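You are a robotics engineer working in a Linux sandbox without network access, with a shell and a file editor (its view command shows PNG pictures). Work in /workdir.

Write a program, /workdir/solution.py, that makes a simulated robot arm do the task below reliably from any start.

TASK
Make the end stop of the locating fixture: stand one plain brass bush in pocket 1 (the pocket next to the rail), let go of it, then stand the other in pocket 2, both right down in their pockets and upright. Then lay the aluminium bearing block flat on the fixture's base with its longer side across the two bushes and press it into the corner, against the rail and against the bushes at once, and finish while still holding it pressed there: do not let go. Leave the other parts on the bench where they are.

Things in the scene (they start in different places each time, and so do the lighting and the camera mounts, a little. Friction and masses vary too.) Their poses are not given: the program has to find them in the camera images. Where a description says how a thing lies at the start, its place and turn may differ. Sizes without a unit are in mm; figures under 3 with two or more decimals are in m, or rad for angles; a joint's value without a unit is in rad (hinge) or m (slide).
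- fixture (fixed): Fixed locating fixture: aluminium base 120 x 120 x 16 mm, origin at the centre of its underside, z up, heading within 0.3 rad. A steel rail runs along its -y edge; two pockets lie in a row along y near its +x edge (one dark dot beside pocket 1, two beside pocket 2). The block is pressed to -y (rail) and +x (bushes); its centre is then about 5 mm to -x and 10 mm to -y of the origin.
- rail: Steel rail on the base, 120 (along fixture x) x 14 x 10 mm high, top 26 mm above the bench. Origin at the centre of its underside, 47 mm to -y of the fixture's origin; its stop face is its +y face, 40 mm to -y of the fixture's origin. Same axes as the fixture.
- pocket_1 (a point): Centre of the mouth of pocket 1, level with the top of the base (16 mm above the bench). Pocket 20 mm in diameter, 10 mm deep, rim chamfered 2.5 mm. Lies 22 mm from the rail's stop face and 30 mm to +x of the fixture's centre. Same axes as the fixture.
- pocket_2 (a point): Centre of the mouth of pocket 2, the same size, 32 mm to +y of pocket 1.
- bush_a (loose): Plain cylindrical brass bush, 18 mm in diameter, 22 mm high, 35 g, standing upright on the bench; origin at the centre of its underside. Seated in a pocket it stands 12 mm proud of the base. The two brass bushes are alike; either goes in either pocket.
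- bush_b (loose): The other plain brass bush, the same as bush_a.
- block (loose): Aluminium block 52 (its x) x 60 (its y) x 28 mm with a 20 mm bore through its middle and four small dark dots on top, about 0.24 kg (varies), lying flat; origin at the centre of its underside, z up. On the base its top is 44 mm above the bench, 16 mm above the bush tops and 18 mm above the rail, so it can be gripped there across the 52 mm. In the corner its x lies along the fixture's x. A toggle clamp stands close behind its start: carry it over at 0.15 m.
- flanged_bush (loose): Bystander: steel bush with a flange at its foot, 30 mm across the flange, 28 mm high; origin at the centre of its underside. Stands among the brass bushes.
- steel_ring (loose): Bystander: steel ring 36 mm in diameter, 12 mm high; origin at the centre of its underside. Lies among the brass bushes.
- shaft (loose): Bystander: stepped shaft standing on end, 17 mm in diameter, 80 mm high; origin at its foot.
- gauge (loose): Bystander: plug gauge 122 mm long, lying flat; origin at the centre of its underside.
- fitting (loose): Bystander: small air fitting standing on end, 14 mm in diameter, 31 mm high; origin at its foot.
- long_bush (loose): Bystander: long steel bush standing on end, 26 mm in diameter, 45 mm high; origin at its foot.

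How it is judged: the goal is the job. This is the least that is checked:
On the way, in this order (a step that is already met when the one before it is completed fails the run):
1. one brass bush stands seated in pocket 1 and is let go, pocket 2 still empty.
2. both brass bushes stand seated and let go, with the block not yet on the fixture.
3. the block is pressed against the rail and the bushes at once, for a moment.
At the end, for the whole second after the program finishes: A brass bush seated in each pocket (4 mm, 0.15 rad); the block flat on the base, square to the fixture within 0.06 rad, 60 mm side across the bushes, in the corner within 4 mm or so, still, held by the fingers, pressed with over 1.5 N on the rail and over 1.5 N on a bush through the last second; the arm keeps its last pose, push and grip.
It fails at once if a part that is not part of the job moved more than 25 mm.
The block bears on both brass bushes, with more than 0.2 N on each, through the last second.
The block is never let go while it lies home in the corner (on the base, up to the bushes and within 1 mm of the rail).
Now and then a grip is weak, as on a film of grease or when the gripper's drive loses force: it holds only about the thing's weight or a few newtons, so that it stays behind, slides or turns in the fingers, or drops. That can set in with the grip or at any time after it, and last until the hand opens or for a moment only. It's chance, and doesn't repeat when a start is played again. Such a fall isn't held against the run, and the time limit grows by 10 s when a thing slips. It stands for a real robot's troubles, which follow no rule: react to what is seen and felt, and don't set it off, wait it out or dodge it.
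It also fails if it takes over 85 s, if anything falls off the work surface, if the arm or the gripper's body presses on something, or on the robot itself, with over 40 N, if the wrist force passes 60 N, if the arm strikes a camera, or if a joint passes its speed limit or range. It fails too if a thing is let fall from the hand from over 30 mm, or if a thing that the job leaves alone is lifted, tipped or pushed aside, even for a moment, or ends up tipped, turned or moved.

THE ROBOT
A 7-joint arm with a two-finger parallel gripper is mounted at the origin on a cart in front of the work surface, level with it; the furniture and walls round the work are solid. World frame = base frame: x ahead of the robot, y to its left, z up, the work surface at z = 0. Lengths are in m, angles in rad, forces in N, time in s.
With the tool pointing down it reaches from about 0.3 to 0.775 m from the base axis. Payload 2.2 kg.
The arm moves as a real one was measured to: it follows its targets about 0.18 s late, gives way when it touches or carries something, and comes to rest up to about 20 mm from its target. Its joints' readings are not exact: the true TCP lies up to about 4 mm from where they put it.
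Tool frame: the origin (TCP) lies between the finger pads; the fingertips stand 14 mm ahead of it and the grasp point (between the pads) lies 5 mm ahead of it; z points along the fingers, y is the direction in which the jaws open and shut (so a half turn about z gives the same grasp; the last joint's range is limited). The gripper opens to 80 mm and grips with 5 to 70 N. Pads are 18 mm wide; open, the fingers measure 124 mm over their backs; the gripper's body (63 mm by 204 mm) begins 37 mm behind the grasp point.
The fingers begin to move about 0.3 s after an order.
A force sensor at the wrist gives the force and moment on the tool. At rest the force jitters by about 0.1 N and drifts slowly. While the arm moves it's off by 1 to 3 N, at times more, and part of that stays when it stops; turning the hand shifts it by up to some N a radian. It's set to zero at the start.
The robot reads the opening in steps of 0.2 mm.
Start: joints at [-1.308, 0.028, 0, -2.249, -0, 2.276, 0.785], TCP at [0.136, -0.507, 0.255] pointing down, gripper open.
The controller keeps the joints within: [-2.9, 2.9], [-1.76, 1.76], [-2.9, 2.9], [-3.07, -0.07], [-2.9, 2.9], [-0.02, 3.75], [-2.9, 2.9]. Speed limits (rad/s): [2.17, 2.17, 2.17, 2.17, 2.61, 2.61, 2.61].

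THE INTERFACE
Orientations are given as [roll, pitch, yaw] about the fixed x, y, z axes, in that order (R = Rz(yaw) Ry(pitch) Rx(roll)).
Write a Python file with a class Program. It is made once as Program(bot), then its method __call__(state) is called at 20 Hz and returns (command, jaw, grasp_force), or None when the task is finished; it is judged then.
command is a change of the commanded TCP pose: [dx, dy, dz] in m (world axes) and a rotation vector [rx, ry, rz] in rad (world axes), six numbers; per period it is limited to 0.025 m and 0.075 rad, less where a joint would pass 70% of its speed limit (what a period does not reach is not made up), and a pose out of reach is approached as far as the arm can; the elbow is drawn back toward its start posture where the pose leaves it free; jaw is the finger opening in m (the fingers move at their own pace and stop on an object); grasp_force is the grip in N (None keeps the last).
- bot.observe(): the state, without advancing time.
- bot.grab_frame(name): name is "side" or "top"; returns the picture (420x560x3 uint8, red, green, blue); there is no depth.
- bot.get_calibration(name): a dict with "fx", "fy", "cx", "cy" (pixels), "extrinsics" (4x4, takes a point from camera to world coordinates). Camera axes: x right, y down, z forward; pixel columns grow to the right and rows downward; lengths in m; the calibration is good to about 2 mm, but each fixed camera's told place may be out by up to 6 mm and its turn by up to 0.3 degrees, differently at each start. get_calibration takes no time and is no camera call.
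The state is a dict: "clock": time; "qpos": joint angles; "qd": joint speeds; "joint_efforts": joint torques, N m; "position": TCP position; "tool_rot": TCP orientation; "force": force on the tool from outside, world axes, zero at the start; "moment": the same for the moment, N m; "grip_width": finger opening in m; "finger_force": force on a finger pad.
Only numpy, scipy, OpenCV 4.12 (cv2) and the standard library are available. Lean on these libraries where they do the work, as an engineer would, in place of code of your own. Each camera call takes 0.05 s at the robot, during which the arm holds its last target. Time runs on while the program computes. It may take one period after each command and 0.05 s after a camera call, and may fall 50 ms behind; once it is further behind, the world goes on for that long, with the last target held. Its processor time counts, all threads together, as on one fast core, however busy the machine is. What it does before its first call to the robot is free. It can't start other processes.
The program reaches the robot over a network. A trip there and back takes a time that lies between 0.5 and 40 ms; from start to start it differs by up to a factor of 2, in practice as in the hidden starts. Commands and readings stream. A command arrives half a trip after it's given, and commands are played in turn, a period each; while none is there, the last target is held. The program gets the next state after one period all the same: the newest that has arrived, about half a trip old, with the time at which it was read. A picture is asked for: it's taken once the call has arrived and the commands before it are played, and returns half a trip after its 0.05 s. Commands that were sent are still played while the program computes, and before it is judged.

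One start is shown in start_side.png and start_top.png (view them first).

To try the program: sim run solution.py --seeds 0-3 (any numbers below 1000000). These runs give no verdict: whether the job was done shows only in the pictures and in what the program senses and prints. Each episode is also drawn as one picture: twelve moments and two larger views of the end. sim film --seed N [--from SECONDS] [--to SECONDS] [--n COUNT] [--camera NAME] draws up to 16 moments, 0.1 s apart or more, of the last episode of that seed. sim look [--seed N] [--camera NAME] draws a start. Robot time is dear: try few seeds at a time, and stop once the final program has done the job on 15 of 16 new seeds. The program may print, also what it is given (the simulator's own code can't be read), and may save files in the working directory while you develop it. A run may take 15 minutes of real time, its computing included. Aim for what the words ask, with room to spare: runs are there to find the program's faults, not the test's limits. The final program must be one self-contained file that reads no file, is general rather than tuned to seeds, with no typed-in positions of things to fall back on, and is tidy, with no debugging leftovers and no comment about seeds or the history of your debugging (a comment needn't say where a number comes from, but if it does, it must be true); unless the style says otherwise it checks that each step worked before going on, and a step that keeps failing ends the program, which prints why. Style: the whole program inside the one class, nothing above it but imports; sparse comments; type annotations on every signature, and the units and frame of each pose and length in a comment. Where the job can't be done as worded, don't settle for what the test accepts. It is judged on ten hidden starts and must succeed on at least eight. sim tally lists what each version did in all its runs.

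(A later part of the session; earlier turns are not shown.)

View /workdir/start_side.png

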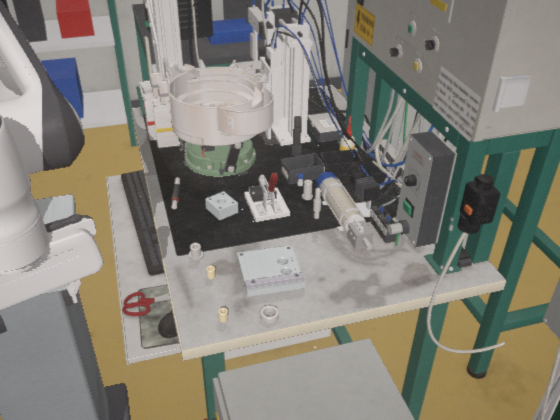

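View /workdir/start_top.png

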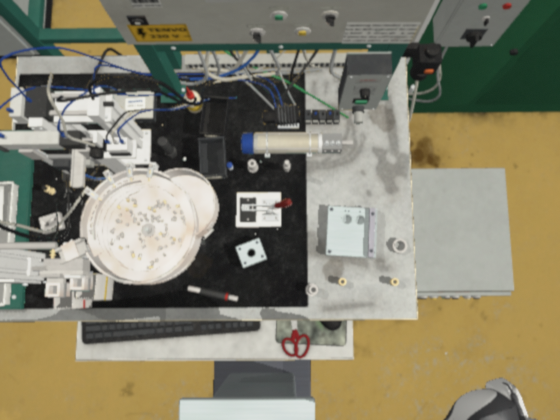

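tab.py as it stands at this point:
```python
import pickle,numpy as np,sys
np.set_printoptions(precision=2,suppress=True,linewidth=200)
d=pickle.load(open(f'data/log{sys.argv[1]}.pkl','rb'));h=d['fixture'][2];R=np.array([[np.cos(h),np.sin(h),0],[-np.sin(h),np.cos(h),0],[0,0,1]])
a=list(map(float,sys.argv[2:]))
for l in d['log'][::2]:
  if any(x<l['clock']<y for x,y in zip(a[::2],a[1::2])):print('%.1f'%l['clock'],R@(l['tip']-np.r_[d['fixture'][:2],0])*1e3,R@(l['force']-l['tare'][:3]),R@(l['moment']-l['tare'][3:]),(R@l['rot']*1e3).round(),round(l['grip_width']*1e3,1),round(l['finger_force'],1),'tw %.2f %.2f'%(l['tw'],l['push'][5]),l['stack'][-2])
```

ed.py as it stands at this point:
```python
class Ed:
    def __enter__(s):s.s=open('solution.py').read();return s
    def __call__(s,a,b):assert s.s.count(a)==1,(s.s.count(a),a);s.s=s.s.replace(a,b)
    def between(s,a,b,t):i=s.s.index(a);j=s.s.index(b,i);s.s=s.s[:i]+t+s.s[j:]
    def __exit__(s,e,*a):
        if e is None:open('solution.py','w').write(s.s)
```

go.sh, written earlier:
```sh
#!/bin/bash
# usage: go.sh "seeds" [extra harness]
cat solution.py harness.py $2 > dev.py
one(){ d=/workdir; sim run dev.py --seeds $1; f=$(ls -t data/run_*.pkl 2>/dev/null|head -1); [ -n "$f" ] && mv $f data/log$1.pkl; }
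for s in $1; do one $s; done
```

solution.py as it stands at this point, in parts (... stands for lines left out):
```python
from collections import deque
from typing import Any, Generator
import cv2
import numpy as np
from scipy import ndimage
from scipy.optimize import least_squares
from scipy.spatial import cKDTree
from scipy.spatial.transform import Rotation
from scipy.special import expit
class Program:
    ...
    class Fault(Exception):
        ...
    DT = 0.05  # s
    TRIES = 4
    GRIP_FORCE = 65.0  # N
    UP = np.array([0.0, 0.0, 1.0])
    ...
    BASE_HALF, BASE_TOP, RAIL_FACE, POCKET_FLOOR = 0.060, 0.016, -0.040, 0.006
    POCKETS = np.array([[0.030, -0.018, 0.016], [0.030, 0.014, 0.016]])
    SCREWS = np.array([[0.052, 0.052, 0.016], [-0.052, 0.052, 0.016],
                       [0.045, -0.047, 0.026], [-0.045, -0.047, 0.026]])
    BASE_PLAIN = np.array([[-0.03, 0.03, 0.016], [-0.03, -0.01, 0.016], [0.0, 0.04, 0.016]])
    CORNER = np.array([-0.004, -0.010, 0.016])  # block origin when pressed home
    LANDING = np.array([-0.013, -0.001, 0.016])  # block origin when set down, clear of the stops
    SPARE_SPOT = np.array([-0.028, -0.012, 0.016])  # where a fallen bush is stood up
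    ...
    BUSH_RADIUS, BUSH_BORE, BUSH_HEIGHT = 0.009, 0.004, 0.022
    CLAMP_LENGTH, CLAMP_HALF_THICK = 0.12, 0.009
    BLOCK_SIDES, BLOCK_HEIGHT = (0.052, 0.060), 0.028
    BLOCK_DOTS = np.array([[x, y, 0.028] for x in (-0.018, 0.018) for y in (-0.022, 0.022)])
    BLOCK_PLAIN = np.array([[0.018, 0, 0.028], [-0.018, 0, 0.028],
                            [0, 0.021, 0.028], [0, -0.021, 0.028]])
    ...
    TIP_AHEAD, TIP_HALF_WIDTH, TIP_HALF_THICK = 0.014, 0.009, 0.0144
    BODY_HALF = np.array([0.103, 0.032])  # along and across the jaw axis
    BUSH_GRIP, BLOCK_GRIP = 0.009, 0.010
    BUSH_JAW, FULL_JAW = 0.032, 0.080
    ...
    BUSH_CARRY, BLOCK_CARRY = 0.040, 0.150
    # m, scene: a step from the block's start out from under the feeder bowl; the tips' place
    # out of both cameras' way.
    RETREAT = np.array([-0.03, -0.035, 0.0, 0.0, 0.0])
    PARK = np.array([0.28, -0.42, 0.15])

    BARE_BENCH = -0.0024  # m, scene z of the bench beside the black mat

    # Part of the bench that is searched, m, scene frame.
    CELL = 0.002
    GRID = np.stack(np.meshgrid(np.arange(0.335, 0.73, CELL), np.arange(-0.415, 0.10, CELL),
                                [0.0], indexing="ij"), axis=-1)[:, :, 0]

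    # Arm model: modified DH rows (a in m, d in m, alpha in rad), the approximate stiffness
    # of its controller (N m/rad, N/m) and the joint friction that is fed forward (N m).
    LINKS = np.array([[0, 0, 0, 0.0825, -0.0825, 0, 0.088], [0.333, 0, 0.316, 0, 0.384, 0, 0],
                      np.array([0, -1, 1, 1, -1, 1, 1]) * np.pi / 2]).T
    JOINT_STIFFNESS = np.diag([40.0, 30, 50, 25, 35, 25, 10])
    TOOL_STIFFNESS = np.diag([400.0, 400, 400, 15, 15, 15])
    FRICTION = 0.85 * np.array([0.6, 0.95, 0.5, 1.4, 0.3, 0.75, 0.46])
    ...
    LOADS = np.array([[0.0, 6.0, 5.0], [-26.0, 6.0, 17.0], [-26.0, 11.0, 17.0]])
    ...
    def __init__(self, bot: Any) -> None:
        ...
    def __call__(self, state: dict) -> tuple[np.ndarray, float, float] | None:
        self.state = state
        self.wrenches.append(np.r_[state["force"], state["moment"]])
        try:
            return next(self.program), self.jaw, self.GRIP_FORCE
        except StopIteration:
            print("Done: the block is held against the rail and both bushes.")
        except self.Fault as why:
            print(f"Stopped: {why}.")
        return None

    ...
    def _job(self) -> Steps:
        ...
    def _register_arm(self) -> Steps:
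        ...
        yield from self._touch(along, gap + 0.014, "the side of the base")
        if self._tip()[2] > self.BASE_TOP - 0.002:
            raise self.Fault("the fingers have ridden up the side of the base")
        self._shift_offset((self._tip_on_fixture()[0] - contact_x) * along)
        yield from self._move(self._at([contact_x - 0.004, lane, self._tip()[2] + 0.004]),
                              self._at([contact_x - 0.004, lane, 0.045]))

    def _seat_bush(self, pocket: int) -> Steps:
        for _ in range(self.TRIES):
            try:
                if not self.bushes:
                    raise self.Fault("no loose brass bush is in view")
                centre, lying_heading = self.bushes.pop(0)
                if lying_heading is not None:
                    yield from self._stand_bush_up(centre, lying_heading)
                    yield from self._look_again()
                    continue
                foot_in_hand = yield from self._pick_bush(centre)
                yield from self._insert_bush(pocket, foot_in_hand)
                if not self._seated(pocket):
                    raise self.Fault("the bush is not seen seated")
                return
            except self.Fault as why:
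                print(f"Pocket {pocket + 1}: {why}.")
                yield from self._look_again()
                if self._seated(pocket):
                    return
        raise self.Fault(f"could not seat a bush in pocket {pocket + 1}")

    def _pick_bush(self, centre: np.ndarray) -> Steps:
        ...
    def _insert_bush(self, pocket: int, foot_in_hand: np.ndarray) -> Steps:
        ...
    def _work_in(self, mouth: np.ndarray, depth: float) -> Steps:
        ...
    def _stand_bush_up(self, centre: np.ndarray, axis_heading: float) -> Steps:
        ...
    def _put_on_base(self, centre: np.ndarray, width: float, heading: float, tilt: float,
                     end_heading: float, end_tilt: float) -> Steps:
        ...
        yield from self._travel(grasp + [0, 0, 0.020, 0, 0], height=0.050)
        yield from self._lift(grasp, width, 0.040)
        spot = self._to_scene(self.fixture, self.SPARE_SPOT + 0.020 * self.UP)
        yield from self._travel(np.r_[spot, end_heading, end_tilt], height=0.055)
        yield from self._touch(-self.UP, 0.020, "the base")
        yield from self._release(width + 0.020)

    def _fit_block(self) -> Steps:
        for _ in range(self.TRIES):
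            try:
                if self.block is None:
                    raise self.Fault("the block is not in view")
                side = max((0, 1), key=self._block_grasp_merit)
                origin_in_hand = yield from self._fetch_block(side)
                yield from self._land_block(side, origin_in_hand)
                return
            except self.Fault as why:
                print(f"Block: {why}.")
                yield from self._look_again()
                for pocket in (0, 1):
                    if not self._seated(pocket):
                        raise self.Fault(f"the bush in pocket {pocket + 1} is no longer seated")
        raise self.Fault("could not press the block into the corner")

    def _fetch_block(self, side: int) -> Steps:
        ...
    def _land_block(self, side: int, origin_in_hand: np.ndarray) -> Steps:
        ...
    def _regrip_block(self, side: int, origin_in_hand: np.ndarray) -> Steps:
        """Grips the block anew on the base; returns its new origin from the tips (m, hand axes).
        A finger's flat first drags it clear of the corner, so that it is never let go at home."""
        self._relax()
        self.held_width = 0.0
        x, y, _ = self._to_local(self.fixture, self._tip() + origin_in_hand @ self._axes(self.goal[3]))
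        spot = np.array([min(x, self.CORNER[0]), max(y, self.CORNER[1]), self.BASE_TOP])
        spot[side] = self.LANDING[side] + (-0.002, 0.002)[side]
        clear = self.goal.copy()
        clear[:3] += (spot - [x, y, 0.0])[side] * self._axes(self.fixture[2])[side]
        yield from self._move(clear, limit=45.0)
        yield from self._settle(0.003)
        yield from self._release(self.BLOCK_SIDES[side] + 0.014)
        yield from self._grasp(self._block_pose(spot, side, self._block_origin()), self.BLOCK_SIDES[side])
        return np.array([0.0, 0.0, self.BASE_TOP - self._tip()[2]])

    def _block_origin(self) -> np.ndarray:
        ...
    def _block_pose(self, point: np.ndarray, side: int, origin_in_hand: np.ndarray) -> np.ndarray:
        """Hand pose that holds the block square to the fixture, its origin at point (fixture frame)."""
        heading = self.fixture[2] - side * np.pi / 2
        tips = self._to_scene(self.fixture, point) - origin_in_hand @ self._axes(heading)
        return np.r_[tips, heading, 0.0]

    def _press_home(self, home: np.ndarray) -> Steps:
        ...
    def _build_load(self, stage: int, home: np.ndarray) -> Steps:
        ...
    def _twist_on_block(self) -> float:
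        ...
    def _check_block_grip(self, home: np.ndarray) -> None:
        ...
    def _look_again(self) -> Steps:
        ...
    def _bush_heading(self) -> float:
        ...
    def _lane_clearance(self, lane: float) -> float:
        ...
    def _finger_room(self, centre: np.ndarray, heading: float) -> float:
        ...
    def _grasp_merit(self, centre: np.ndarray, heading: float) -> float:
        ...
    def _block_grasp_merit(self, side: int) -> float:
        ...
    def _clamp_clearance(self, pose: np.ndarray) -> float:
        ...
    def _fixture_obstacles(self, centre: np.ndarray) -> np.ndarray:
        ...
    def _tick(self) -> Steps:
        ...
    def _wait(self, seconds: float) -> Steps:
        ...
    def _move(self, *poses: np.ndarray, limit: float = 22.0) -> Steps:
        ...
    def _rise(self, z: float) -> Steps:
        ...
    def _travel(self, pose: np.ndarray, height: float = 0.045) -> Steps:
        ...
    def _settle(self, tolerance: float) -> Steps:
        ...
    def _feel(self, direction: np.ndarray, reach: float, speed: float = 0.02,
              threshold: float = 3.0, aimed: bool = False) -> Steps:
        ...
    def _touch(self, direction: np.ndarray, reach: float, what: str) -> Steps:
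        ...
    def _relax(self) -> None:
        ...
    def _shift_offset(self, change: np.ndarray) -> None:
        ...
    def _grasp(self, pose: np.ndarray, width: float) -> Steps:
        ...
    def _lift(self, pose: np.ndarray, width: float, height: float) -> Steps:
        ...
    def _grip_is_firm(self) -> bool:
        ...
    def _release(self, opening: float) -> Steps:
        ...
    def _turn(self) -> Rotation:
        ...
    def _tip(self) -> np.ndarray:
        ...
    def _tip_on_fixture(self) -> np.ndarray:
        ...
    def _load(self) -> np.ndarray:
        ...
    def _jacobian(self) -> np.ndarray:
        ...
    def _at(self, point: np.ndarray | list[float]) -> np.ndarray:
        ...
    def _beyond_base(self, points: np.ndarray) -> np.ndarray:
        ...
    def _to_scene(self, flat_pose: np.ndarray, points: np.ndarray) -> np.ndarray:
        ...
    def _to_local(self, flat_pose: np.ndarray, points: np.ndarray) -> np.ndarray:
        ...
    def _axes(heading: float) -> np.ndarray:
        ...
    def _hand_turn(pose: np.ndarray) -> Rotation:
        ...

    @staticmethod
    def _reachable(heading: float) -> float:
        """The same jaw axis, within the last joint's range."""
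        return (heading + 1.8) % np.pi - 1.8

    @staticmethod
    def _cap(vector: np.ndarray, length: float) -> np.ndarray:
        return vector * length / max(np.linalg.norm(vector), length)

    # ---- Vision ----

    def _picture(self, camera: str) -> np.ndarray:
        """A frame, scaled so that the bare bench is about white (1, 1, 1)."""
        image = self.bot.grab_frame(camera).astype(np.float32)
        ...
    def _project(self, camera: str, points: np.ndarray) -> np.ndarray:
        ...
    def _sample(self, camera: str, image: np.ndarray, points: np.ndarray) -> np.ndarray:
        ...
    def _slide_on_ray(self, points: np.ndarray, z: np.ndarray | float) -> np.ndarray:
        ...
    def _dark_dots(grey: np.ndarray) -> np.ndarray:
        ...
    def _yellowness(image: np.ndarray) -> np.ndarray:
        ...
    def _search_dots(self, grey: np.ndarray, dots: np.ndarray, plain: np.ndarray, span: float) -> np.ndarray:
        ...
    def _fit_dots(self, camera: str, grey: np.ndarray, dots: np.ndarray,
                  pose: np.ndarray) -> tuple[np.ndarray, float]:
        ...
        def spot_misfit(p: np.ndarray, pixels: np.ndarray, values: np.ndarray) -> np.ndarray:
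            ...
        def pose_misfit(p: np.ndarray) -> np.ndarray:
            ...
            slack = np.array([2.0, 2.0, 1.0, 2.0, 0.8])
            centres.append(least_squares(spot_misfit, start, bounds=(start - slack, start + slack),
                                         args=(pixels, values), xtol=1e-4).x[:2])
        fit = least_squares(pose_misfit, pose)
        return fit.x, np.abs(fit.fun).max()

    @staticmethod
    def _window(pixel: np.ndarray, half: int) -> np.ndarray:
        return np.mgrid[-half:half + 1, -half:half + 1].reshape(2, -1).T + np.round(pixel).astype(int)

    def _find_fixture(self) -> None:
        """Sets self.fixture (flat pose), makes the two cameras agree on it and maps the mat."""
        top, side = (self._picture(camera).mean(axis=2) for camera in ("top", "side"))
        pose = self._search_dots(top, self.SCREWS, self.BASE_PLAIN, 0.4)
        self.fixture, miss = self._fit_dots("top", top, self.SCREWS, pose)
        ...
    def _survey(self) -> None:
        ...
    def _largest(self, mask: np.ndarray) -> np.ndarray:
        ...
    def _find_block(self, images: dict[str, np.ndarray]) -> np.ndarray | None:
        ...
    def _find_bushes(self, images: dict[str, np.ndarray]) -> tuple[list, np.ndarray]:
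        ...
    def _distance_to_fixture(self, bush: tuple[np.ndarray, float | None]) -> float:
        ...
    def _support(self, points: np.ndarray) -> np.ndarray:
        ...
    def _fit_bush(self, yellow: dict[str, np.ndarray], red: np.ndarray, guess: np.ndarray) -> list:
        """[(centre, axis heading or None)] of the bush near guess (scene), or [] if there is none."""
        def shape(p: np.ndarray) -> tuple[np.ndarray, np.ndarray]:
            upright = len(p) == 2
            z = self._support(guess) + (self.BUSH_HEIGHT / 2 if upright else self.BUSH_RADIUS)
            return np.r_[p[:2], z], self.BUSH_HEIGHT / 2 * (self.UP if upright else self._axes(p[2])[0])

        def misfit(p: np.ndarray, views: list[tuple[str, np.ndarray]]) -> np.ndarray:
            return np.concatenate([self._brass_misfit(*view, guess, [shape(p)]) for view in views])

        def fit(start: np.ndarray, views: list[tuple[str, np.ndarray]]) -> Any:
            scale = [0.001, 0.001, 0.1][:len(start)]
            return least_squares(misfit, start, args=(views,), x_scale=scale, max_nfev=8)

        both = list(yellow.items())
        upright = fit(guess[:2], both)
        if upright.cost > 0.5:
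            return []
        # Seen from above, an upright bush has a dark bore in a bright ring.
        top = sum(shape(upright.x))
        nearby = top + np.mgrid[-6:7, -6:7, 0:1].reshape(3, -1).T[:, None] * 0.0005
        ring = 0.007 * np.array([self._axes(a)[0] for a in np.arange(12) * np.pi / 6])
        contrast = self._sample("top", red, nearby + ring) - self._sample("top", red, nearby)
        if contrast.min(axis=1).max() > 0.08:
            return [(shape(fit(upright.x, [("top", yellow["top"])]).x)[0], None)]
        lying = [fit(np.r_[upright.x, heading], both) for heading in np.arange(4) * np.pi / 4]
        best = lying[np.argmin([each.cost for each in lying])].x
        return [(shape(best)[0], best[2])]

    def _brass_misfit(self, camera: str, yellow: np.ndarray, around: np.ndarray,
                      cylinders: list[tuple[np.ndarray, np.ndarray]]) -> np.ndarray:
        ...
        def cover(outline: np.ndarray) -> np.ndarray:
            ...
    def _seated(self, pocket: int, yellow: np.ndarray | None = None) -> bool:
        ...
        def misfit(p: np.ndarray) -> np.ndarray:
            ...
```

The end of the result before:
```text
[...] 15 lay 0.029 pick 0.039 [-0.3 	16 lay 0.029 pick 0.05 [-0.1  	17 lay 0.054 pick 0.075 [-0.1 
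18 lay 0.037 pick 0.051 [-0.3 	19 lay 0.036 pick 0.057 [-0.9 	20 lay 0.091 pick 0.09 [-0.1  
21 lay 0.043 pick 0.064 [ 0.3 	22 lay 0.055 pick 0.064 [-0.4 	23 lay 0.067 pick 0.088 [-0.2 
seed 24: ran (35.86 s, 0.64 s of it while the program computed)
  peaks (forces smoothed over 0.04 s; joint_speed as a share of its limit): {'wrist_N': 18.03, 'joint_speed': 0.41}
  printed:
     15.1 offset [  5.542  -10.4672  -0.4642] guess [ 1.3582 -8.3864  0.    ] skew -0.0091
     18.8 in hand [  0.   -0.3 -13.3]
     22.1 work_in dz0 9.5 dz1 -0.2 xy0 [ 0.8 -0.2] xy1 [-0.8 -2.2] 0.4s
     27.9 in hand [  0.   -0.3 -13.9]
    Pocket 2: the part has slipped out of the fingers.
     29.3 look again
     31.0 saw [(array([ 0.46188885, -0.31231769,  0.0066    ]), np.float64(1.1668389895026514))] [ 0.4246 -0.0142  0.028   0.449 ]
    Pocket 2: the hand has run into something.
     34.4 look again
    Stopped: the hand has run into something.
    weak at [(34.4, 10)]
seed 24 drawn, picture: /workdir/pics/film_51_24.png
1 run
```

```bash
cd /workdir && python3 tab.py 24 32.5 36; cat > v11.py <<'EOF'
import pickle,cv2,numpy as np,sys
d=pickle.load(open(f'data/log{sys.argv[1]}.pkl','rb'))
print([(t,n) for t,n,_ in d['frames']],d['fixture'])
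fr={n:im for t,n,im in d['frames']}
a=cv2.resize(fr['top'][190:330,290:430],None,fx=5,fy=5,interpolation=cv2.INTER_CUBIC);b=cv2.resize(fr['side'][210:350,180:320],None,fx=5,fy=5,interpolation=cv2.INTER_CUBIC)
cv2.imwrite('/tmp/a.png',np.hstack([a,b])[...,::-1])
EOF
python3 v11.py 24; sim film --seed 24 --from 33 --to 35.5 --n 8
```

View /tmp/a.png

```text
32.6 [-145.    -63.7    89.82] [0.52 2.1  0.52] [ 0.   -0.02 -0.02] [   4.    0. -299.] 36.1 0.0 tw -0.29 0.00 _move
32.7 [-126.77  -52.36   79.24] [-0.98  2.11  0.14] [ 0.   -0.04 -0.01] [   5.    1. -256.] 36.1 0.0 tw -0.35 0.00 _move
32.8 [-110.7   -42.63   69.7 ] [-1.21  2.39  0.6 ] [ 0.01 -0.06 -0.01] [   5.    2. -202.] 36.1 0.0 tw -0.32 0.00 _move
32.9 [-97.48 -34.97  61.66] [-0.21  2.57 -0.13] [ 0.03 -0.06 -0.01] [   6.    2. -145.] 36.1 0.0 tw -0.27 0.00 _move
33.0 [-87.56 -29.69  55.47] [ 0.61  2.95 -0.14] [ 0.01 -0.08 -0.02] [  7.   2. -90.] 36.1 0.0 tw -0.23 0.00 _move
33.1 [-81.05 -26.83  51.28] [0.24 2.5  0.29] [ 0.01 -0.07 -0.02] [  8.   2. -47.] 36.1 0.0 tw -0.25 0.00 _move
33.2 [-77.38 -25.81  48.54] [-0.34  2.48  0.32] [ 0.01 -0.06 -0.02] [  8.   1. -23.] 36.1 0.0 tw -0.21 0.00 _move
33.3 [-76.02 -26.19  45.42] [-0.37  2.45  0.77] [-0.02 -0.05 -0.03] [  6.  -0. -20.] 36.1 0.0 tw -0.22 0.00 _move
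33.4 [-75.97 -26.71  40.27] [-0.81  2.91  0.82] [-0.02 -0.04 -0.03] [  4.  -0. -20.] 36.1 0.0 tw -0.23 0.00 _move
33.5 [-76.29 -26.63  33.29] [-0.53  2.49  1.14] [-0.02 -0.04 -0.04] [  3.   0. -19.] 36.1 0.0 tw -0.24 0.00 _move
33.6 [-76.52 -26.42  26.6 ] [-0.15  1.99  0.54] [-0.01 -0.02 -0.03] [  2.   1. -19.] 36.1 0.0 tw -0.19 0.00 _settle
33.7 [-76.32 -26.56  22.43] [-0.66  2.26  0.84] [-0.   -0.04 -0.04] [  3.   2. -13.] 36.1 0.0 tw -0.21 0.00 _settle
33.8 [-75.99 -27.7   21.29] [-0.02  2.59  0.15] [ 0.   -0.04  0.  ] [2. 2. 3.] 36.1 0.0 tw -0.19 0.00 _move
33.9 [-75.58 -29.57  22.03] [0.35 2.76 0.93] [-0.   -0.02 -0.  ] [-0.  0. 11.] 36.1 0.0 tw -0.21 0.00 _move
34.0 [-75.53 -31.1   22.51] [-0.25  1.78  0.71] [-0.01 -0.03 -0.03] [-2. -0. 11.] 36.1 0.0 tw -0.17 0.00 _move
34.1 [-76.12 -31.63  22.01] [-0.6   2.1   1.01] [-0.02 -0.04 -0.04] [-6.  3. 12.] 36.1 0.0 tw -0.22 0.00 _move
34.2 [-75.97 -30.66  19.83] [-0.5   2.06  1.15] [ 0.   -0.04 -0.03] [-8.  5. 14.] 36.1 0.0 tw -0.20 0.00 _move
34.3 [-75.94 -29.02  15.  ] [-0.7   1.59  3.62] [-0.12 -0.04 -0.06] [-8.  4. 14.] 36.1 2.1 tw -0.20 0.00 _move
34.4 [-75.33 -29.53  15.1 ] [-4.97  4.79  9.4 ] [0.85 0.96 0.16] [-10.   1.  12.] 36.1 4.0 tw -0.43 0.00 _move
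34.5 [-75.52 -29.43  15.27] [-3.81  4.11  5.64] [0.6  0.69 0.1 ] [-7.  0.  5.] 36.1 2.6 tw -0.30 0.00 _move
[(0.0, 'top'), (0.0, 'side'), (0.0, 'top'), (0.0, 'side'), (23.525, 'side'), (31.0333, 'top'), (31.0333, 'side'), (31.0333, 'side')] [ 0.53765047 -0.28381517  0.00097655]
picture: /workdir/pics/part_1_24.png
```

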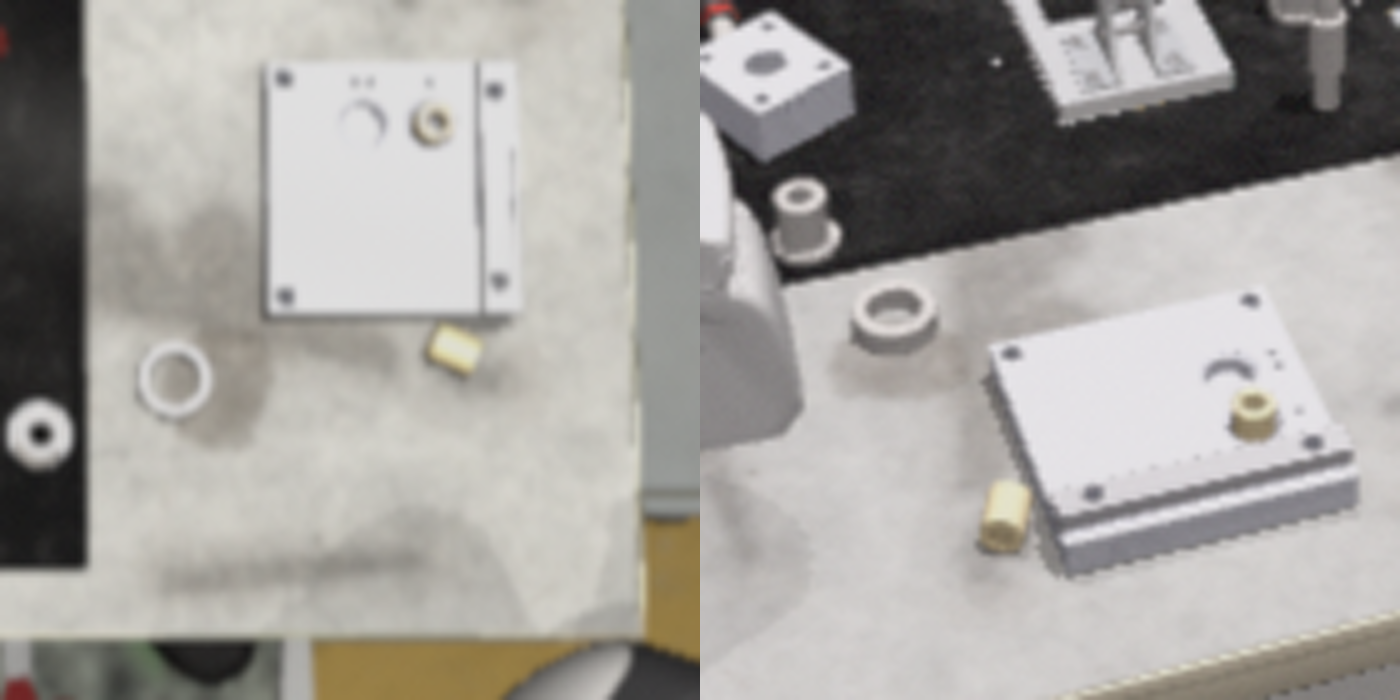

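```bash
cd /workdir && python3 - <<'EOF'
import pickle,numpy as np
np.set_printoptions(precision=3,suppress=True,linewidth=200)
d=pickle.load(open('data/log24.pkl','rb'))
for l in d['log'][-14:]:print(round(l['clock'],2),l['tip']*1e3,l['goal'],np.array(l['force']),l['finger_force'],l['stack'][-3:])
EOF
```

View /workdir/pics/part_1_24.png

```text
33.9 [ 462.095 -313.458   22.025] [ 0.462 -0.312  0.021  1.167  0.   ] [3.647 1.576 0.376] 0.0 ['_grasp', '_move', '_tick']
33.95 [ 462.254 -314.306   22.375] [ 0.462 -0.312  0.018  1.167  0.   ] [3.426 0.86  0.237] 0.0 ['_grasp', '_move', '_tick']
34.0 [ 462.153 -314.99    22.507] [ 0.462 -0.312  0.015  1.167  0.   ] [3.049 0.595 0.161] 0.0 ['_grasp', '_move', '_tick']
34.05 [ 461.803 -315.435   22.374] [ 0.462 -0.312  0.012  1.167  0.   ] [2.51  1.199 0.204] 0.0 ['_grasp', '_move', '_tick']
34.1 [ 461.558 -315.521   22.015] [ 0.462 -0.312  0.009  1.167  0.   ] [2.695 0.912 0.46 ] 0.0 ['_grasp', '_move', '_tick']
34.15 [ 461.562 -315.197   21.242] [ 0.462 -0.312  0.006  1.167  0.   ] [2.763 0.973 0.676] 0.0 ['_grasp', '_move', '_tick']
34.2 [ 461.706 -314.548   19.833] [ 0.462 -0.312  0.004  1.167  0.   ] [2.798 0.871 0.593] 0.0 ['_grasp', '_move', '_tick']
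34.25 [ 461.81  -313.729   17.709] [ 0.462 -0.312  0.004  1.167  0.   ] [2.931 1.083 0.585] 0.0 ['_grasp', '_move', '_tick']
34.3 [ 461.74 -312.91   15.  ] [ 0.462 -0.312  0.004  1.167  0.   ] [2.597 0.405 3.065] 2.085447045683395 ['_grasp', '_move', '_tick']
34.35 [ 462.259 -313.421   14.549] [ 0.462 -0.313  0.015  1.167  0.   ] [-7.576  7.779 19.631] 9.914718721993268 ['_look_again', '_move', '_tick']
34.4 [ 462.345 -313.421   15.1  ] [ 0.462 -0.313  0.015  1.167  0.   ] [-1.674  3.598  8.845] 4.023404120453051 ['_look_again', '_move', '_tick']
34.45 [ 462.24  -313.372   14.914] [ 0.462 -0.313  0.017  1.167  0.   ] [-1.89   3.588 11.129] 5.564784797461471 ['_look_again', '_move', '_tick']
34.5 [ 462.156 -313.317   15.271] [ 0.462 -0.313  0.02   1.167  0.   ] [-0.511  2.924  5.088] 2.591166543061263 ['_look_again', '_move', '_tick']
34.55 [ 461.728 -313.076   15.659] [ 0.462 -0.313  0.016  1.167  0.   ] [2.71  0.831 0.596] 0.155003294130438 []
```

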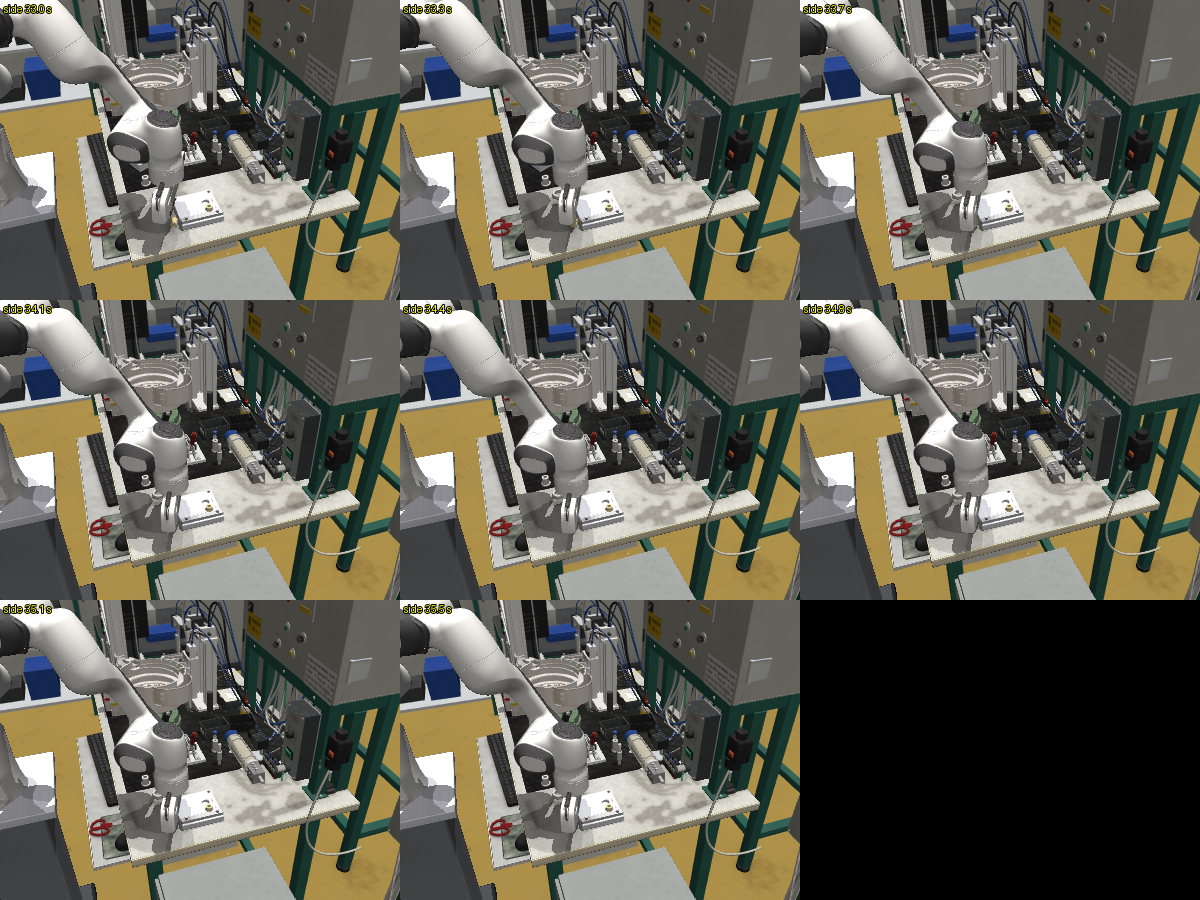

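```bash
cd /workdir && cat > e2.py <<'EOF'
from ed import Ed
with Ed() as r:
    r('''        at_sides, at_ends = (self._finger_room(centre, axis_heading + turn) for turn in (np.pi / 2, 0.0))
        if at_sides < min(at_ends, 0.003):
            # Hemmed in: it is first taken by its ends and laid in the open.
            yield from self._put_on_base(centre, self.BUSH_HEIGHT, axis_heading, 0.0, laid_heading, 0.0)
''','''        end_grasps = [(axis_heading + turn, shift)
                      for turn in (0.0, -0.2, 0.2, -0.4, 0.4) for shift in (0.0, -0.004, 0.004)]
        rooms = [min(self._finger_room(centre, *grasp), 0.004) for grasp in end_grasps]
        if self._finger_room(centre, axis_heading + np.pi / 2) < max(rooms):
            # Hemmed in: it is first taken by its ends and laid in the open.
            heading, shift = end_grasps[np.argmax(rooms)]
            yield from self._put_on_base(centre + shift * self._axes(heading)[1], self.BUSH_HEIGHT,
                                         heading, 0.0, laid_heading, 0.0)
''')
    r('''    def _finger_room(self, centre: np.ndarray, heading: float) -> float:
        """Free space (m) round the open fingers at a bush (centre in the scene) for a jaw heading."""
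''','''    def _finger_room(self, centre: np.ndarray, heading: float, shift: float = 0.0) -> float:
        """Free space (m) round the open fingers at a bush (centre in the scene), for a jaw heading
        and a shift (m) across the jaw axis."""
''')
    r("fingers = centre + np.outer([-0.023, 0.023], self._axes(heading)[0])","fingers = centre + np.array([[-0.023, shift, 0.0], [0.023, shift, 0.0]]) @ self._axes(heading)")
    r('''            turned = np.linalg.norm((self.goal - start)[3:])
            if np.linalg.norm(self.wrenches[-1][:3] - force) > limit + 5.0 * turned:
''','''            now, turned = self.wrenches[-1][:3], np.linalg.norm((self.goal - start)[3:])
            if np.linalg.norm(now - force) > limit + 5.0 * turned and now @ now > force @ force:
''')
    r('a force change of limit (N) is a collision','a force rise of limit (N) is a collision')
EOF
python3 e2.py && ./go.sh 24 drop1.py
```

```text
seed 24: ran (47.94 s, 1.36 s of it while the program computed)
  peaks (forces smoothed over 0.04 s; joint_speed as a share of its limit): {'wrist_N': 19.53, 'joint_speed': 0.41}
  printed:
     15.1 offset [  5.5365 -10.4685  -0.4645] guess [ 1.3582 -8.3864  0.    ] skew -0.0091
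     18.8 in hand [  0.   -0.3 -13.3]
     22.1 work_in dz0 9.5 dz1 -1.2 xy0 [ 0.8 -0.2] xy1 [-1.4 -2.2] 0.4s
     27.9 in hand [  0.   -0.3 -13.9]
    Pocket 2: the part has slipped out of the fingers.
     29.2 look again
     31.0 saw [(array([ 0.46362157, -0.31257296,  0.0066    ]), np.float64(1.2099778006439188))] [ 0.4246 -0.0142  0.028   0.4493]
    Pocket 2: the hand has run into something.
     34.4 look again
     36.3 saw [(array([ 0.4636026 , -0.31259953,  0.0066    ]), np.float64(1.2102482451192433))] [ 0.4246 -0.0142  0.028   0.449 ]
    Pocket 2: the hand has run into something.
     39.3 look again
     41.2 saw [(array([ 0.4635864 , -0.31259876,  0.0066    ]), np.float64(1.2092390565565678))] [ 0.4246 -0.0142  0.028   0.4492]
    Pocket 2: the hand has run into something.
     44.3 look again
     46.2 saw [(array([ 0.46359673, -0.31259011,  0.0066    ]), np.float64(1.21042115758837))] [ 0.4246 -0.0142  0.028   0.4491]
    Stopped: could not seat a bush in pocket 2.
    weak at [(22.0, 27)]
seed 24 drawn, picture: /workdir/pics/film_52_24.png
1 run
```

```bash
cd /workdir && python3 - <<'EOF'
import pickle,numpy as np,solution,copy
np.set_printoptions(precision=4,suppress=True,linewidth=200)
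d=pickle.load(open('data/log24.pkl','rb'))
for l in d['log']:
    if 33.6<l['clock']<34.5:print(round(l['clock'],2),l['tip']*1e3,l['goal'],np.array(l['force']),l['grip_width'],l['stack'][-3:])
class Bot:
    k=0
    def get_calibration(s,n):return copy.deepcopy(d['cal'][n])
    def grab_frame(s,n):return [im for t,m,im in d['frames'] if m==n][s.k]
    def observe(s):return d['log'][0]
b=Bot();p=solution.Program(b);p._find_fixture();b.k=-1;p._survey()
c,h=p.bushes[0];print(c,h,p._to_local(p.fixture,c))
print(p._finger_room(c,h+np.pi/2))
for t in (0,-.2,.2,-.4,.4):print(t,np.array([p._finger_room(c,h+t,s) for s in (0,-.004,.004)]))
q=p.clutter[np.linalg.norm(p.clutter-c[:2],axis=1)<.04];print(len(q),np.sort(np.linalg.norm(q-c[:2],axis=1))[-20:])
EOF
```

```text
33.61 [ 466.6371 -312.0704   26.9508] [ 0.4674 -0.314   0.0236  1.21    0.    ] [ 3.305   0.9983 -0.3037] 0.036093 ['_grasp', '_settle', '_tick']
33.66 [ 466.6514 -312.0581   24.3468] [ 0.4674 -0.314   0.0236  1.21    0.    ] [ 3.2603  1.1804 -0.3989] 0.036093 ['_grasp', '_settle', '_tick']
33.71 [ 466.7918 -312.1736   22.534 ] [ 0.4674 -0.314   0.0236  1.21    0.    ] [2.6754 1.193  0.147 ] 0.036093 ['_grasp', '_settle', '_tick']
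33.76 [ 466.9782 -312.5394   21.5217] [ 0.4674 -0.314   0.0236  1.21    0.    ] [ 3.0158  1.374  -0.313 ] 0.036093 ['_grasp', '_settle', '_tick']
33.81 [ 467.1266 -313.2232   21.2229] [ 0.4674 -0.314   0.0236  1.21    0.    ] [ 3.2805  1.5296 -0.5608] 0.036093 ['_grasp', '_settle', '_tick']
33.86 [ 467.2928 -314.1042   21.4925] [ 0.4674 -0.314   0.0235  1.21    0.    ] [ 2.9188  1.5975 -0.1829] 0.036093 ['_grasp', '_move', '_tick']
33.91 [ 467.5775 -315.071    21.9517] [ 0.4674 -0.314   0.0227  1.21    0.    ] [3.4365 1.628  0.1881] 0.036093 ['_grasp', '_move', '_tick']
33.96 [ 467.7958 -315.9208   22.3411] [ 0.4674 -0.314   0.021   1.21    0.    ] [3.1676 0.8214 0.1591] 0.036093 ['_grasp', '_move', '_tick']
34.01 [ 467.8013 -316.5414   22.5353] [ 0.4674 -0.314   0.0184  1.21    0.    ] [3.0315 0.8467 0.1952] 0.036093 ['_grasp', '_move', '_tick']
34.06 [ 467.5042 -317.0361   22.4838] [ 0.4674 -0.314   0.0152  1.21    0.    ] [2.7968 1.3833 0.2751] 0.036093 ['_grasp', '_move', '_tick']
34.11 [ 467.1752 -317.3377   22.2946] [ 0.4674 -0.314   0.0118  1.21    0.    ] [2.69   1.178  0.2571] 0.036093 ['_grasp', '_move', '_tick']
34.16 [ 467.0687 -317.2063   21.9653] [ 0.4674 -0.314   0.0087  1.21    0.    ] [2.4122 1.0605 0.3754] 0.036093 ['_grasp', '_move', '_tick']
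34.21 [ 467.2076 -316.6566   21.2296] [ 0.4674 -0.314   0.0061  1.21    0.    ] [2.7465 1.0313 0.6197] 0.036093 ['_grasp', '_move', '_tick']
34.26 [ 467.4618 -315.8574   19.8681] [ 0.4674 -0.314   0.0045  1.21    0.    ] [2.777  1.3993 0.5549] 0.036093 ['_grasp', '_move', '_tick']
34.31 [ 467.6243 -314.981    17.7945] [ 0.4674 -0.314   0.0037  1.21    0.    ] [3.4018 1.1234 0.6023] 0.036093 ['_grasp', '_move', '_tick']
34.36 [ 467.6685 -314.3313   15.3111] [ 0.4677 -0.3143  0.0154  1.21    0.    ] [-10.508    4.8483  47.1341] 0.036093 ['_look_again', '_move', '_tick']
34.41 [ 468.0216 -314.5741   15.9848] [ 0.4677 -0.3143  0.0162  1.21    0.    ] [4.0879 0.4185 1.3676] 0.036093 ['_look_again', '_move', '_tick']
34.46 [ 468.2445 -314.6906   15.779 ] [ 0.4677 -0.3143  0.0179  1.21    0.    ] [-2.1133  3.7296  6.2932] 0.036093 ['_look_again', '_move', '_tick']
[ 0.4636 -0.3126  0.0066] 1.2107481040492452 [-0.0741 -0.0287  0.0066]
-0.011673748429700424
0 [-0.0093 -0.0084 -0.0108]
-0.2 [-0.0088 -0.0117 -0.0086]
0.2 [-0.0111 -0.0097 -0.0116]
-0.4 [-0.011  -0.0113 -0.0095]
0.4 [-0.0113 -0.0114 -0.0112]
71 [0.0216 0.0217 0.0219 0.0221 0.0223 0.0226 0.0236 0.0236 0.0237 0.0238 0.024  0.0242 0.0245 0.0256 0.0258 0.026  0.0262 0.0266 0.0281 0.0344]
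```

```bash
cd /workdir && cat > e2.py <<'EOF'
from ed import Ed
with Ed() as r:
    r('''        end_grasps = [(axis''','''        own_image = np.linalg.norm(self.clutter - centre[:2], axis=1) < 0.029
        self.clutter = self.clutter[~own_image]
        end_grasps = [(axis''')
EOF
python3 e2.py && python3 - <<'EOF'
import pickle,numpy as np,solution,copy
np.set_printoptions(precision=4,suppress=True,linewidth=200)
d=pickle.load(open('data/log24.pkl','rb'))
class Bot:
    k=0
    def get_calibration(s,n):return copy.deepcopy(d['cal'][n])
    def grab_frame(s,n):return [im for t,m,im in d['frames'] if m==n][s.k]
    def observe(s):return d['log'][0]
b=Bot();p=solution.Program(b);p._find_fixture();b.k=-1;p._survey()
c,h=p.bushes[0]
q=p.clutter[np.linalg.norm(p.clutter-c[:2],axis=1)<.045];print(((q-c[:2])*1e3).round()[np.linalg.norm(q-c[:2],axis=1)>.022].T)
p.clutter=p.clutter[np.linalg.norm(p.clutter-c[:2],axis=1)>.029]
print(p._finger_room(c,h+np.pi/2))
for t in (0,-.2,.2,-.4,.4):print(t,np.array([p._finger_room(c,h+t,s) for s in (0,-.004,.004)]))
EOF
```

```text
[[-7. -7. -5. -5. -5. -3. -1.  1.  1.  3.  3.  5.  5.  5.  5.  7.  7.]
 [22. 24. 22. 24. 26. 24. 24. 24. 26. 24. 26. 22. 24. 26. 28. 26. 34.]]
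-0.011673748429700424
0 [-0.0047 -0.0084 -0.0009]
-0.2 [-0.0088 -0.0117 -0.0054]
0.2 [-0.0005 -0.0042  0.0008]
-0.4 [-0.011  -0.0113 -0.0095]
0.4 [ 0.0015 -0.0015  0.0044]
```

```bash
cd /workdir && ./go.sh 24 drop1.py
```

```text
seed 24: ran (78.93 s, 0.98 s of it while the program computed)
  peaks (forces smoothed over 0.04 s; joint_speed as a share of its limit): {'wrist_N': 31.09, 'joint_speed': 0.61}
  printed:
     15.1 offset [  5.5365 -10.4685  -0.4645] guess [ 1.3582 -8.3864  0.    ] skew -0.0091
     18.8 in hand [  0.   -0.3 -13.3]
     22.1 work_in dz0 9.5 dz1 1.0 xy0 [ 0.8 -0.2] xy1 [-0.9 -2.2] 0.4s
     27.8 in hand [  0.   -0.3 -13.9]
    Pocket 2: the part has slipped out of the fingers.
     29.2 look again
     31.0 saw [(array([ 0.46142559, -0.31226393,  0.0066    ]), np.float64(1.1643301975554845))] [ 0.4246 -0.0142  0.028   0.449 ]
     49.0 look again
     51.0 saw [(array([ 0.51556188, -0.30070428,  0.027     ]), None)] [ 0.4246 -0.0142  0.028   0.4491]
     55.6 in hand [  0.    1.1 -13. ]
     58.7 work_in dz0 9.8 dz1 -0.1 xy0 [1.5 1. ] xy1 [-0.8 -1.4] 0.5s
     69.1 side 0
     70.6 landed z 34.2335 0.4423
     77.6 home err [ 1.5 -4.6  0.3] load [-25.6  10.4  16.3] twist 0.0373 rot [ 0.0038  0.0015 -0.014 ]
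    Done: the block is held against the rail and both bushes.
    weak at [(40.0, 5)]
seed 24 drawn, picture: /workdir/pics/film_53_24.png
1 run
```

```bash
cd /workdir && cat > e2.py <<'EOF'
from ed import Ed
with Ed() as r:
    r('''            print("Done: the block is held against the rail and both bushes.")
''','''            x, y, _ = self._axes(self.fixture[2]) @ self._load()[:3]
            print(f"Done: holding the block with {-x:.0f} N toward the bushes and {y:.0f} N toward the rail.")
''')
    r('''    def _seat_bush(self, pocket: int) -> Steps:
''','''    def _seat_bush(self, pocket: int) -> Steps:
        """Fills POCKETS[pocket], looking again after each mishap."""
''')
    r('''    def _fit_block(self) -> Steps:
''','''    def _fit_block(self) -> Steps:
        """Gets the block pressed home, looking again after each mishap."""
''')
    r('''        def shape(p: np.ndarray) -> tuple[np.ndarray, np.ndarray]:
''','''        def shape(p: np.ndarray) -> tuple[np.ndarray, np.ndarray]:
            """Centre and half axis (m, scene) for [x, y] if upright, or [x, y, heading] if lying."""
''')
    r('''    def _cap(vector: np.ndarray, length: float) -> np.ndarray:
''','''    def _cap(vector: np.ndarray, length: float) -> np.ndarray:
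        """The vector, shortened to length (in its own unit) if it is longer."""
''')
    r('''    def _window(pixel: np.ndarray, half: int) -> np.ndarray:
''','''    def _window(pixel: np.ndarray, half: int) -> np.ndarray:
        """The pixels (column, row) of a square that reaches half pixels from pixel."""
''')
    r('''    # Part of the bench that is searched, m, scene frame.''','''    # The part of the bench that is searched, m, scene frame.''')
    r('''        """Grips the block anew on the base; returns its new origin from the tips (m, hand axes).
''','''        """Grips the block anew on the base; takes and returns its origin from the tips (m, hand axes).
''')
    r('''        """Hand pose that holds the block square to the fixture, its origin at point (fixture frame)."""''','''        """Hand pose that holds the block square to the fixture, its origin at point (m, fixture frame)
        and at origin_in_hand from the tips (m, hand axes)."""''')
EOF
python3 e2.py; awk 'length>110{print FNR": "length}' solution.py; python3 - <<'EOF'
import ast,re
s=open('/workdir/solution.py').read();t=ast.parse(s)
print([type(n).__name__ for n in t.body])
for f in ast.walk(t):
    if isinstance(f,ast.Lambda):print('lambda',f.lineno)
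    if isinstance(f,ast.FunctionDef):
        if f.returns is None or any(a.annotation is None and a.arg!='self' for a in f.args.args+([f.args.vararg] if f.args.vararg else [])):print('unannotated',f.name)
        if len(re.findall(r'\b'+f.name+r'\b',s))<2:print('unused',f.name)
for n in set(re.findall(r'\b[A-Z][A-Z_]{1,}\b',s)):
    if 'self.'+n not in s:print('const',n)
EOF
sed -n 1,135p solution.py; sed -n 240,280p solution.py
```

```text
['ImportFrom', 'ImportFrom', 'Import', 'Import', 'ImportFrom', 'ImportFrom', 'ImportFrom', 'ImportFrom', 'ImportFrom', 'ClassDef']
unused __init__
unused __call__
const MORPH_ELLIPSE
const MORPH_CLOSE
const INTER_LINEAR
const MORPH_TOPHAT
const TCP
const DH
const ZX
const XZ
from collections import deque
from typing import Any, Generator

import cv2
import numpy as np
from scipy import ndimage
from scipy.optimize import least_squares
from scipy.spatial import cKDTree
from scipy.spatial.transform import Rotation
from scipy.special import expit


class Program:
    """Seats two bushes in the fixture, then holds the block pressed into the corner.

    Units are m, rad, N and s throughout. Frames:
      scene: the world as the top camera tells it, the fixture's underside at z = 0.
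        The arm is registered to it by touching the fixture.
      fixture, block: origin at the centre of the underside, z up.
    A flat pose is [x, y, heading] in the scene. A hand pose is [x, y, z, heading, tilt]:
    the point between the fingertips in the scene, the direction of the jaw axis, and
    the turn about that axis away from pointing down. Hand axes are those of a frame with
    the hand's heading: x along the jaw axis, z up.
    """

    class Fault(Exception):
        """A step did not work."""

    Steps = Generator[np.ndarray, None, Any]  # yields one command per period

    DT = 0.05  # s
    TRIES = 4
    GRIP_FORCE = 65.0  # N
    UP = np.array([0.0, 0.0, 1.0])

    # Fixture features, m, fixture frame.
    BASE_HALF, BASE_TOP, RAIL_FACE, POCKET_FLOOR = 0.060, 0.016, -0.040, 0.006
    POCKETS = np.array([[0.030, -0.018, 0.016], [0.030, 0.014, 0.016]])
    SCREWS = np.array([[0.052, 0.052, 0.016], [-0.052, 0.052, 0.016],
                       [0.045, -0.047, 0.026], [-0.045, -0.047, 0.026]])
    BASE_PLAIN = np.array([[-0.03, 0.03, 0.016], [-0.03, -0.01, 0.016], [0.0, 0.04, 0.016]])
    CORNER = np.array([-0.004, -0.010, 0.016])  # block origin when pressed home
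    LANDING = np.array([-0.013, -0.001, 0.016])  # block origin when set down, clear of the stops
    SPARE_SPOT = np.array([-0.028, -0.012, 0.016])  # where a fallen bush is stood up

    # Part sizes, m; block points in the block frame.
    BUSH_RADIUS, BUSH_BORE, BUSH_HEIGHT = 0.009, 0.004, 0.022
    CLAMP_LENGTH, CLAMP_HALF_THICK = 0.12, 0.009
    BLOCK_SIDES, BLOCK_HEIGHT = (0.052, 0.060), 0.028
    BLOCK_DOTS = np.array([[x, y, 0.028] for x in (-0.018, 0.018) for y in (-0.022, 0.022)])
    BLOCK_PLAIN = np.array([[0.018, 0, 0.028], [-0.018, 0, 0.028],
                            [0, 0.021, 0.028], [0, -0.021, 0.028]])

    # Hand, m: fingertips ahead of the TCP, half sizes of the shut fingertips, grip depths.
    TIP_AHEAD, TIP_HALF_WIDTH, TIP_HALF_THICK = 0.014, 0.009, 0.0144
    BODY_HALF = np.array([0.103, 0.032])  # along and across the jaw axis
    BUSH_GRIP, BLOCK_GRIP = 0.009, 0.010
    BUSH_JAW, FULL_JAW = 0.032, 0.080

    # Heights of a carried part's underside above the bench, m.
    BUSH_CARRY, BLOCK_CARRY = 0.040, 0.150

    # m, scene: a step from the block's start out from under the feeder bowl; the tips' place
    # out of both cameras' way.
    RETREAT = np.array([-0.03, -0.035, 0.0, 0.0, 0.0])
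    PARK = np.array([0.28, -0.42, 0.15])

    BARE_BENCH = -0.0024  # m, scene z of the bench beside the black mat

    # The part of the bench that is searched, m, scene frame.
    CELL = 0.002
    GRID = np.stack(np.meshgrid(np.arange(0.335, 0.73, CELL), np.arange(-0.415, 0.10, CELL),
                                [0.0], indexing="ij"), axis=-1)[:, :, 0]

    # Arm model: modified DH rows (a in m, d in m, alpha in rad), the approximate stiffness
    # of its controller (N m/rad, N/m) and the joint friction that is fed forward (N m).
    LINKS = np.array([[0, 0, 0, 0.0825, -0.0825, 0, 0.088], [0.333, 0, 0.316, 0, 0.384, 0, 0],
                      np.array([0, -1, 1, 1, -1, 1, 1]) * np.pi / 2]).T
    JOINT_STIFFNESS = np.diag([40.0, 30, 50, 25, 35, 25, 10])
    TOOL_STIFFNESS = np.diag([400.0, 400, 400, 15, 15, 15])
    FRICTION = 0.85 * np.array([0.6, 0.95, 0.5, 1.4, 0.3, 0.75, 0.46])

    # Loads on the block, N, fixture axes: on the rail, on the bushes too, then in full. A light
    # rail load lets it square up on both bushes; the down-force keeps it from tipping over them.
    LOADS = np.array([[0.0, 6.0, 5.0], [-26.0, 6.0, 17.0], [-26.0, 11.0, 17.0]])

    # What the cameras have found; m and rad, scene frame.
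    fixture: np.ndarray  # flat pose
    block: np.ndarray | None  # [x, y, z, heading] of the centre of its top
    bushes: list[tuple[np.ndarray, float | None]]  # loose ones: centre, heading of the axis if lying
    filled: np.ndarray  # (x, y) of the pockets that hold a bush
    clutter: np.ndarray  # (x, y) of GRID cells with something standing on them
    clamp: np.ndarray  # points along the toggle clamp's lever
    bare: np.ndarray  # per GRID cell: 0 on the mat, 1 on the bare bench

    def __init__(self, bot: Any) -> None:
        self.bot = bot
        self.cameras = {name: bot.get_calibration(name) for name in ("top", "side")}
        self.state = bot.observe()
        self.skew, self.offset = Rotation.identity(), np.zeros(3)  # scene to arm frame; m
        self.goal = np.r_[self._tip(), self.state["tool_rot"][2] - np.pi / 2, 0.0]  # hand pose
        self.trail = deque([self.goal.copy()] * 8, maxlen=8)
        self.sent = (np.array(self.state["position"]), self._turn())  # TCP pose, arm frame
        self.trim = np.zeros(6)  # m and rad added to the goal, world axes
        self.slip = np.zeros(7)  # each joint's last direction of travel, -1 to 1
        self.push = np.zeros(6)  # N and N m the tool is to exert, world axes
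        self.lean = np.zeros(6)  # m and rad added to the goal to exert it
        self.tracked = np.eye(6)  # projects onto the directions under position control
        self.wrenches = deque([np.zeros(6)], maxlen=5)
        self.tare = np.zeros(6)
        self.jaw = 0.0  # m
        self.held_width = 0.0  # m, 0 while the hand is empty
        self.program = self._job()

    def __call__(self, state: dict) -> tuple[np.ndarray, float, float] | None:
        self.state = state
        self.wrenches.append(np.r_[state["force"], state["moment"]])
        try:
            return next(self.program), self.jaw, self.GRIP_FORCE
        except StopIteration:
            x, y, _ = self._axes(self.fixture[2]) @ self._load()[:3]
            print(f"Done: holding the block with {-x:.0f} N toward the bushes and {y:.0f} N toward the rail.")
        except self.Fault as why:
            print(f"Stopped: {why}.")
        return None

    # ---- The job ----

    def _job(self) -> Steps:
        self._find_fixture()
        self._survey()
        if len(self.bushes) < 2 or self.block is None:
            raise self.Fault("the two brass bushes and the block are not all in view")
        yield from self._register_arm()
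        for pocket in (0, 1):
            if z < entered_z:
                self.goal[:2] = self._tip()[:2]
            else:
                # Wider along the pads, where the jaws have not centred the bush.
                swing = (1.0 + count / 90) * self._axes(-2.0 + 0.25 * count)[0] * [0.002, 0.0055, 0.0]
                self.goal[:2] = (mouth + swing @ self._axes(self.goal[3]))[:2]
            yield from self._tick()
        raise self.Fault("the bush does not enter the pocket")

    def _stand_bush_up(self, centre: np.ndarray, axis_heading: float) -> Steps:
        """Grips a lying bush (centre in the scene) aslant and stands it on the base."""
        pick_tilt, place_tilt, laid_heading = -0.5, 0.85, -1.55
        own_image = np.linalg.norm(self.clutter - centre[:2], axis=1) < 0.029
        self.clutter = self.clutter[~own_image]
        end_grasps = [(axis_heading + turn, shift)
                      for turn in (0.0, -0.2, 0.2, -0.4, 0.4) for shift in (0.0, -0.004, 0.004)]
        rooms = [min(self._finger_room(centre, *grasp), 0.004) for grasp in end_grasps]
        if self._finger_room(centre, axis_heading + np.pi / 2) < max(rooms):
            # Hemmed in: it is first taken by its ends and laid in the open.
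            heading, shift = end_grasps[np.argmax(rooms)]
            yield from self._put_on_base(centre + shift * self._axes(heading)[1], self.BUSH_HEIGHT,
                                         heading, 0.0, laid_heading, 0.0)
            centre, axis_heading = np.r_[self._tip()[:2], self.BASE_TOP + self.BUSH_RADIUS], laid_heading
        yield from self._put_on_base(centre, 2 * self.BUSH_RADIUS, axis_heading + np.pi / 2, pick_tilt,
                                     0.0, place_tilt)

    def _put_on_base(self, centre: np.ndarray, width: float, heading: float, tilt: float,
                     end_heading: float, end_tilt: float) -> Steps:
        """Grips a lying bush (centre in the scene) across width (m) with the hand at heading and
        tilt, and sets it down on the base with the hand at end_heading and end_tilt (rad)."""
        grasp = np.r_[centre - 0.003 * self.UP, self._reachable(heading), tilt]
        self.jaw = width + 0.014
        yield from self._travel(grasp + [0, 0, 0.020, 0, 0], height=0.050)
        yield from self._lift(grasp, width, 0.040)
        spot = self._to_scene(self.fixture, self.SPARE_SPOT + 0.020 * self.UP)
        yield from self._travel(np.r_[spot, end_heading, end_tilt], height=0.055)
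        yield from self._touch(-self.UP, 0.020, "the base")
        yield from self._release(width + 0.020)

    def _fit_block(self) -> Steps:
        """Gets the block pressed home, looking again after each mishap."""
```

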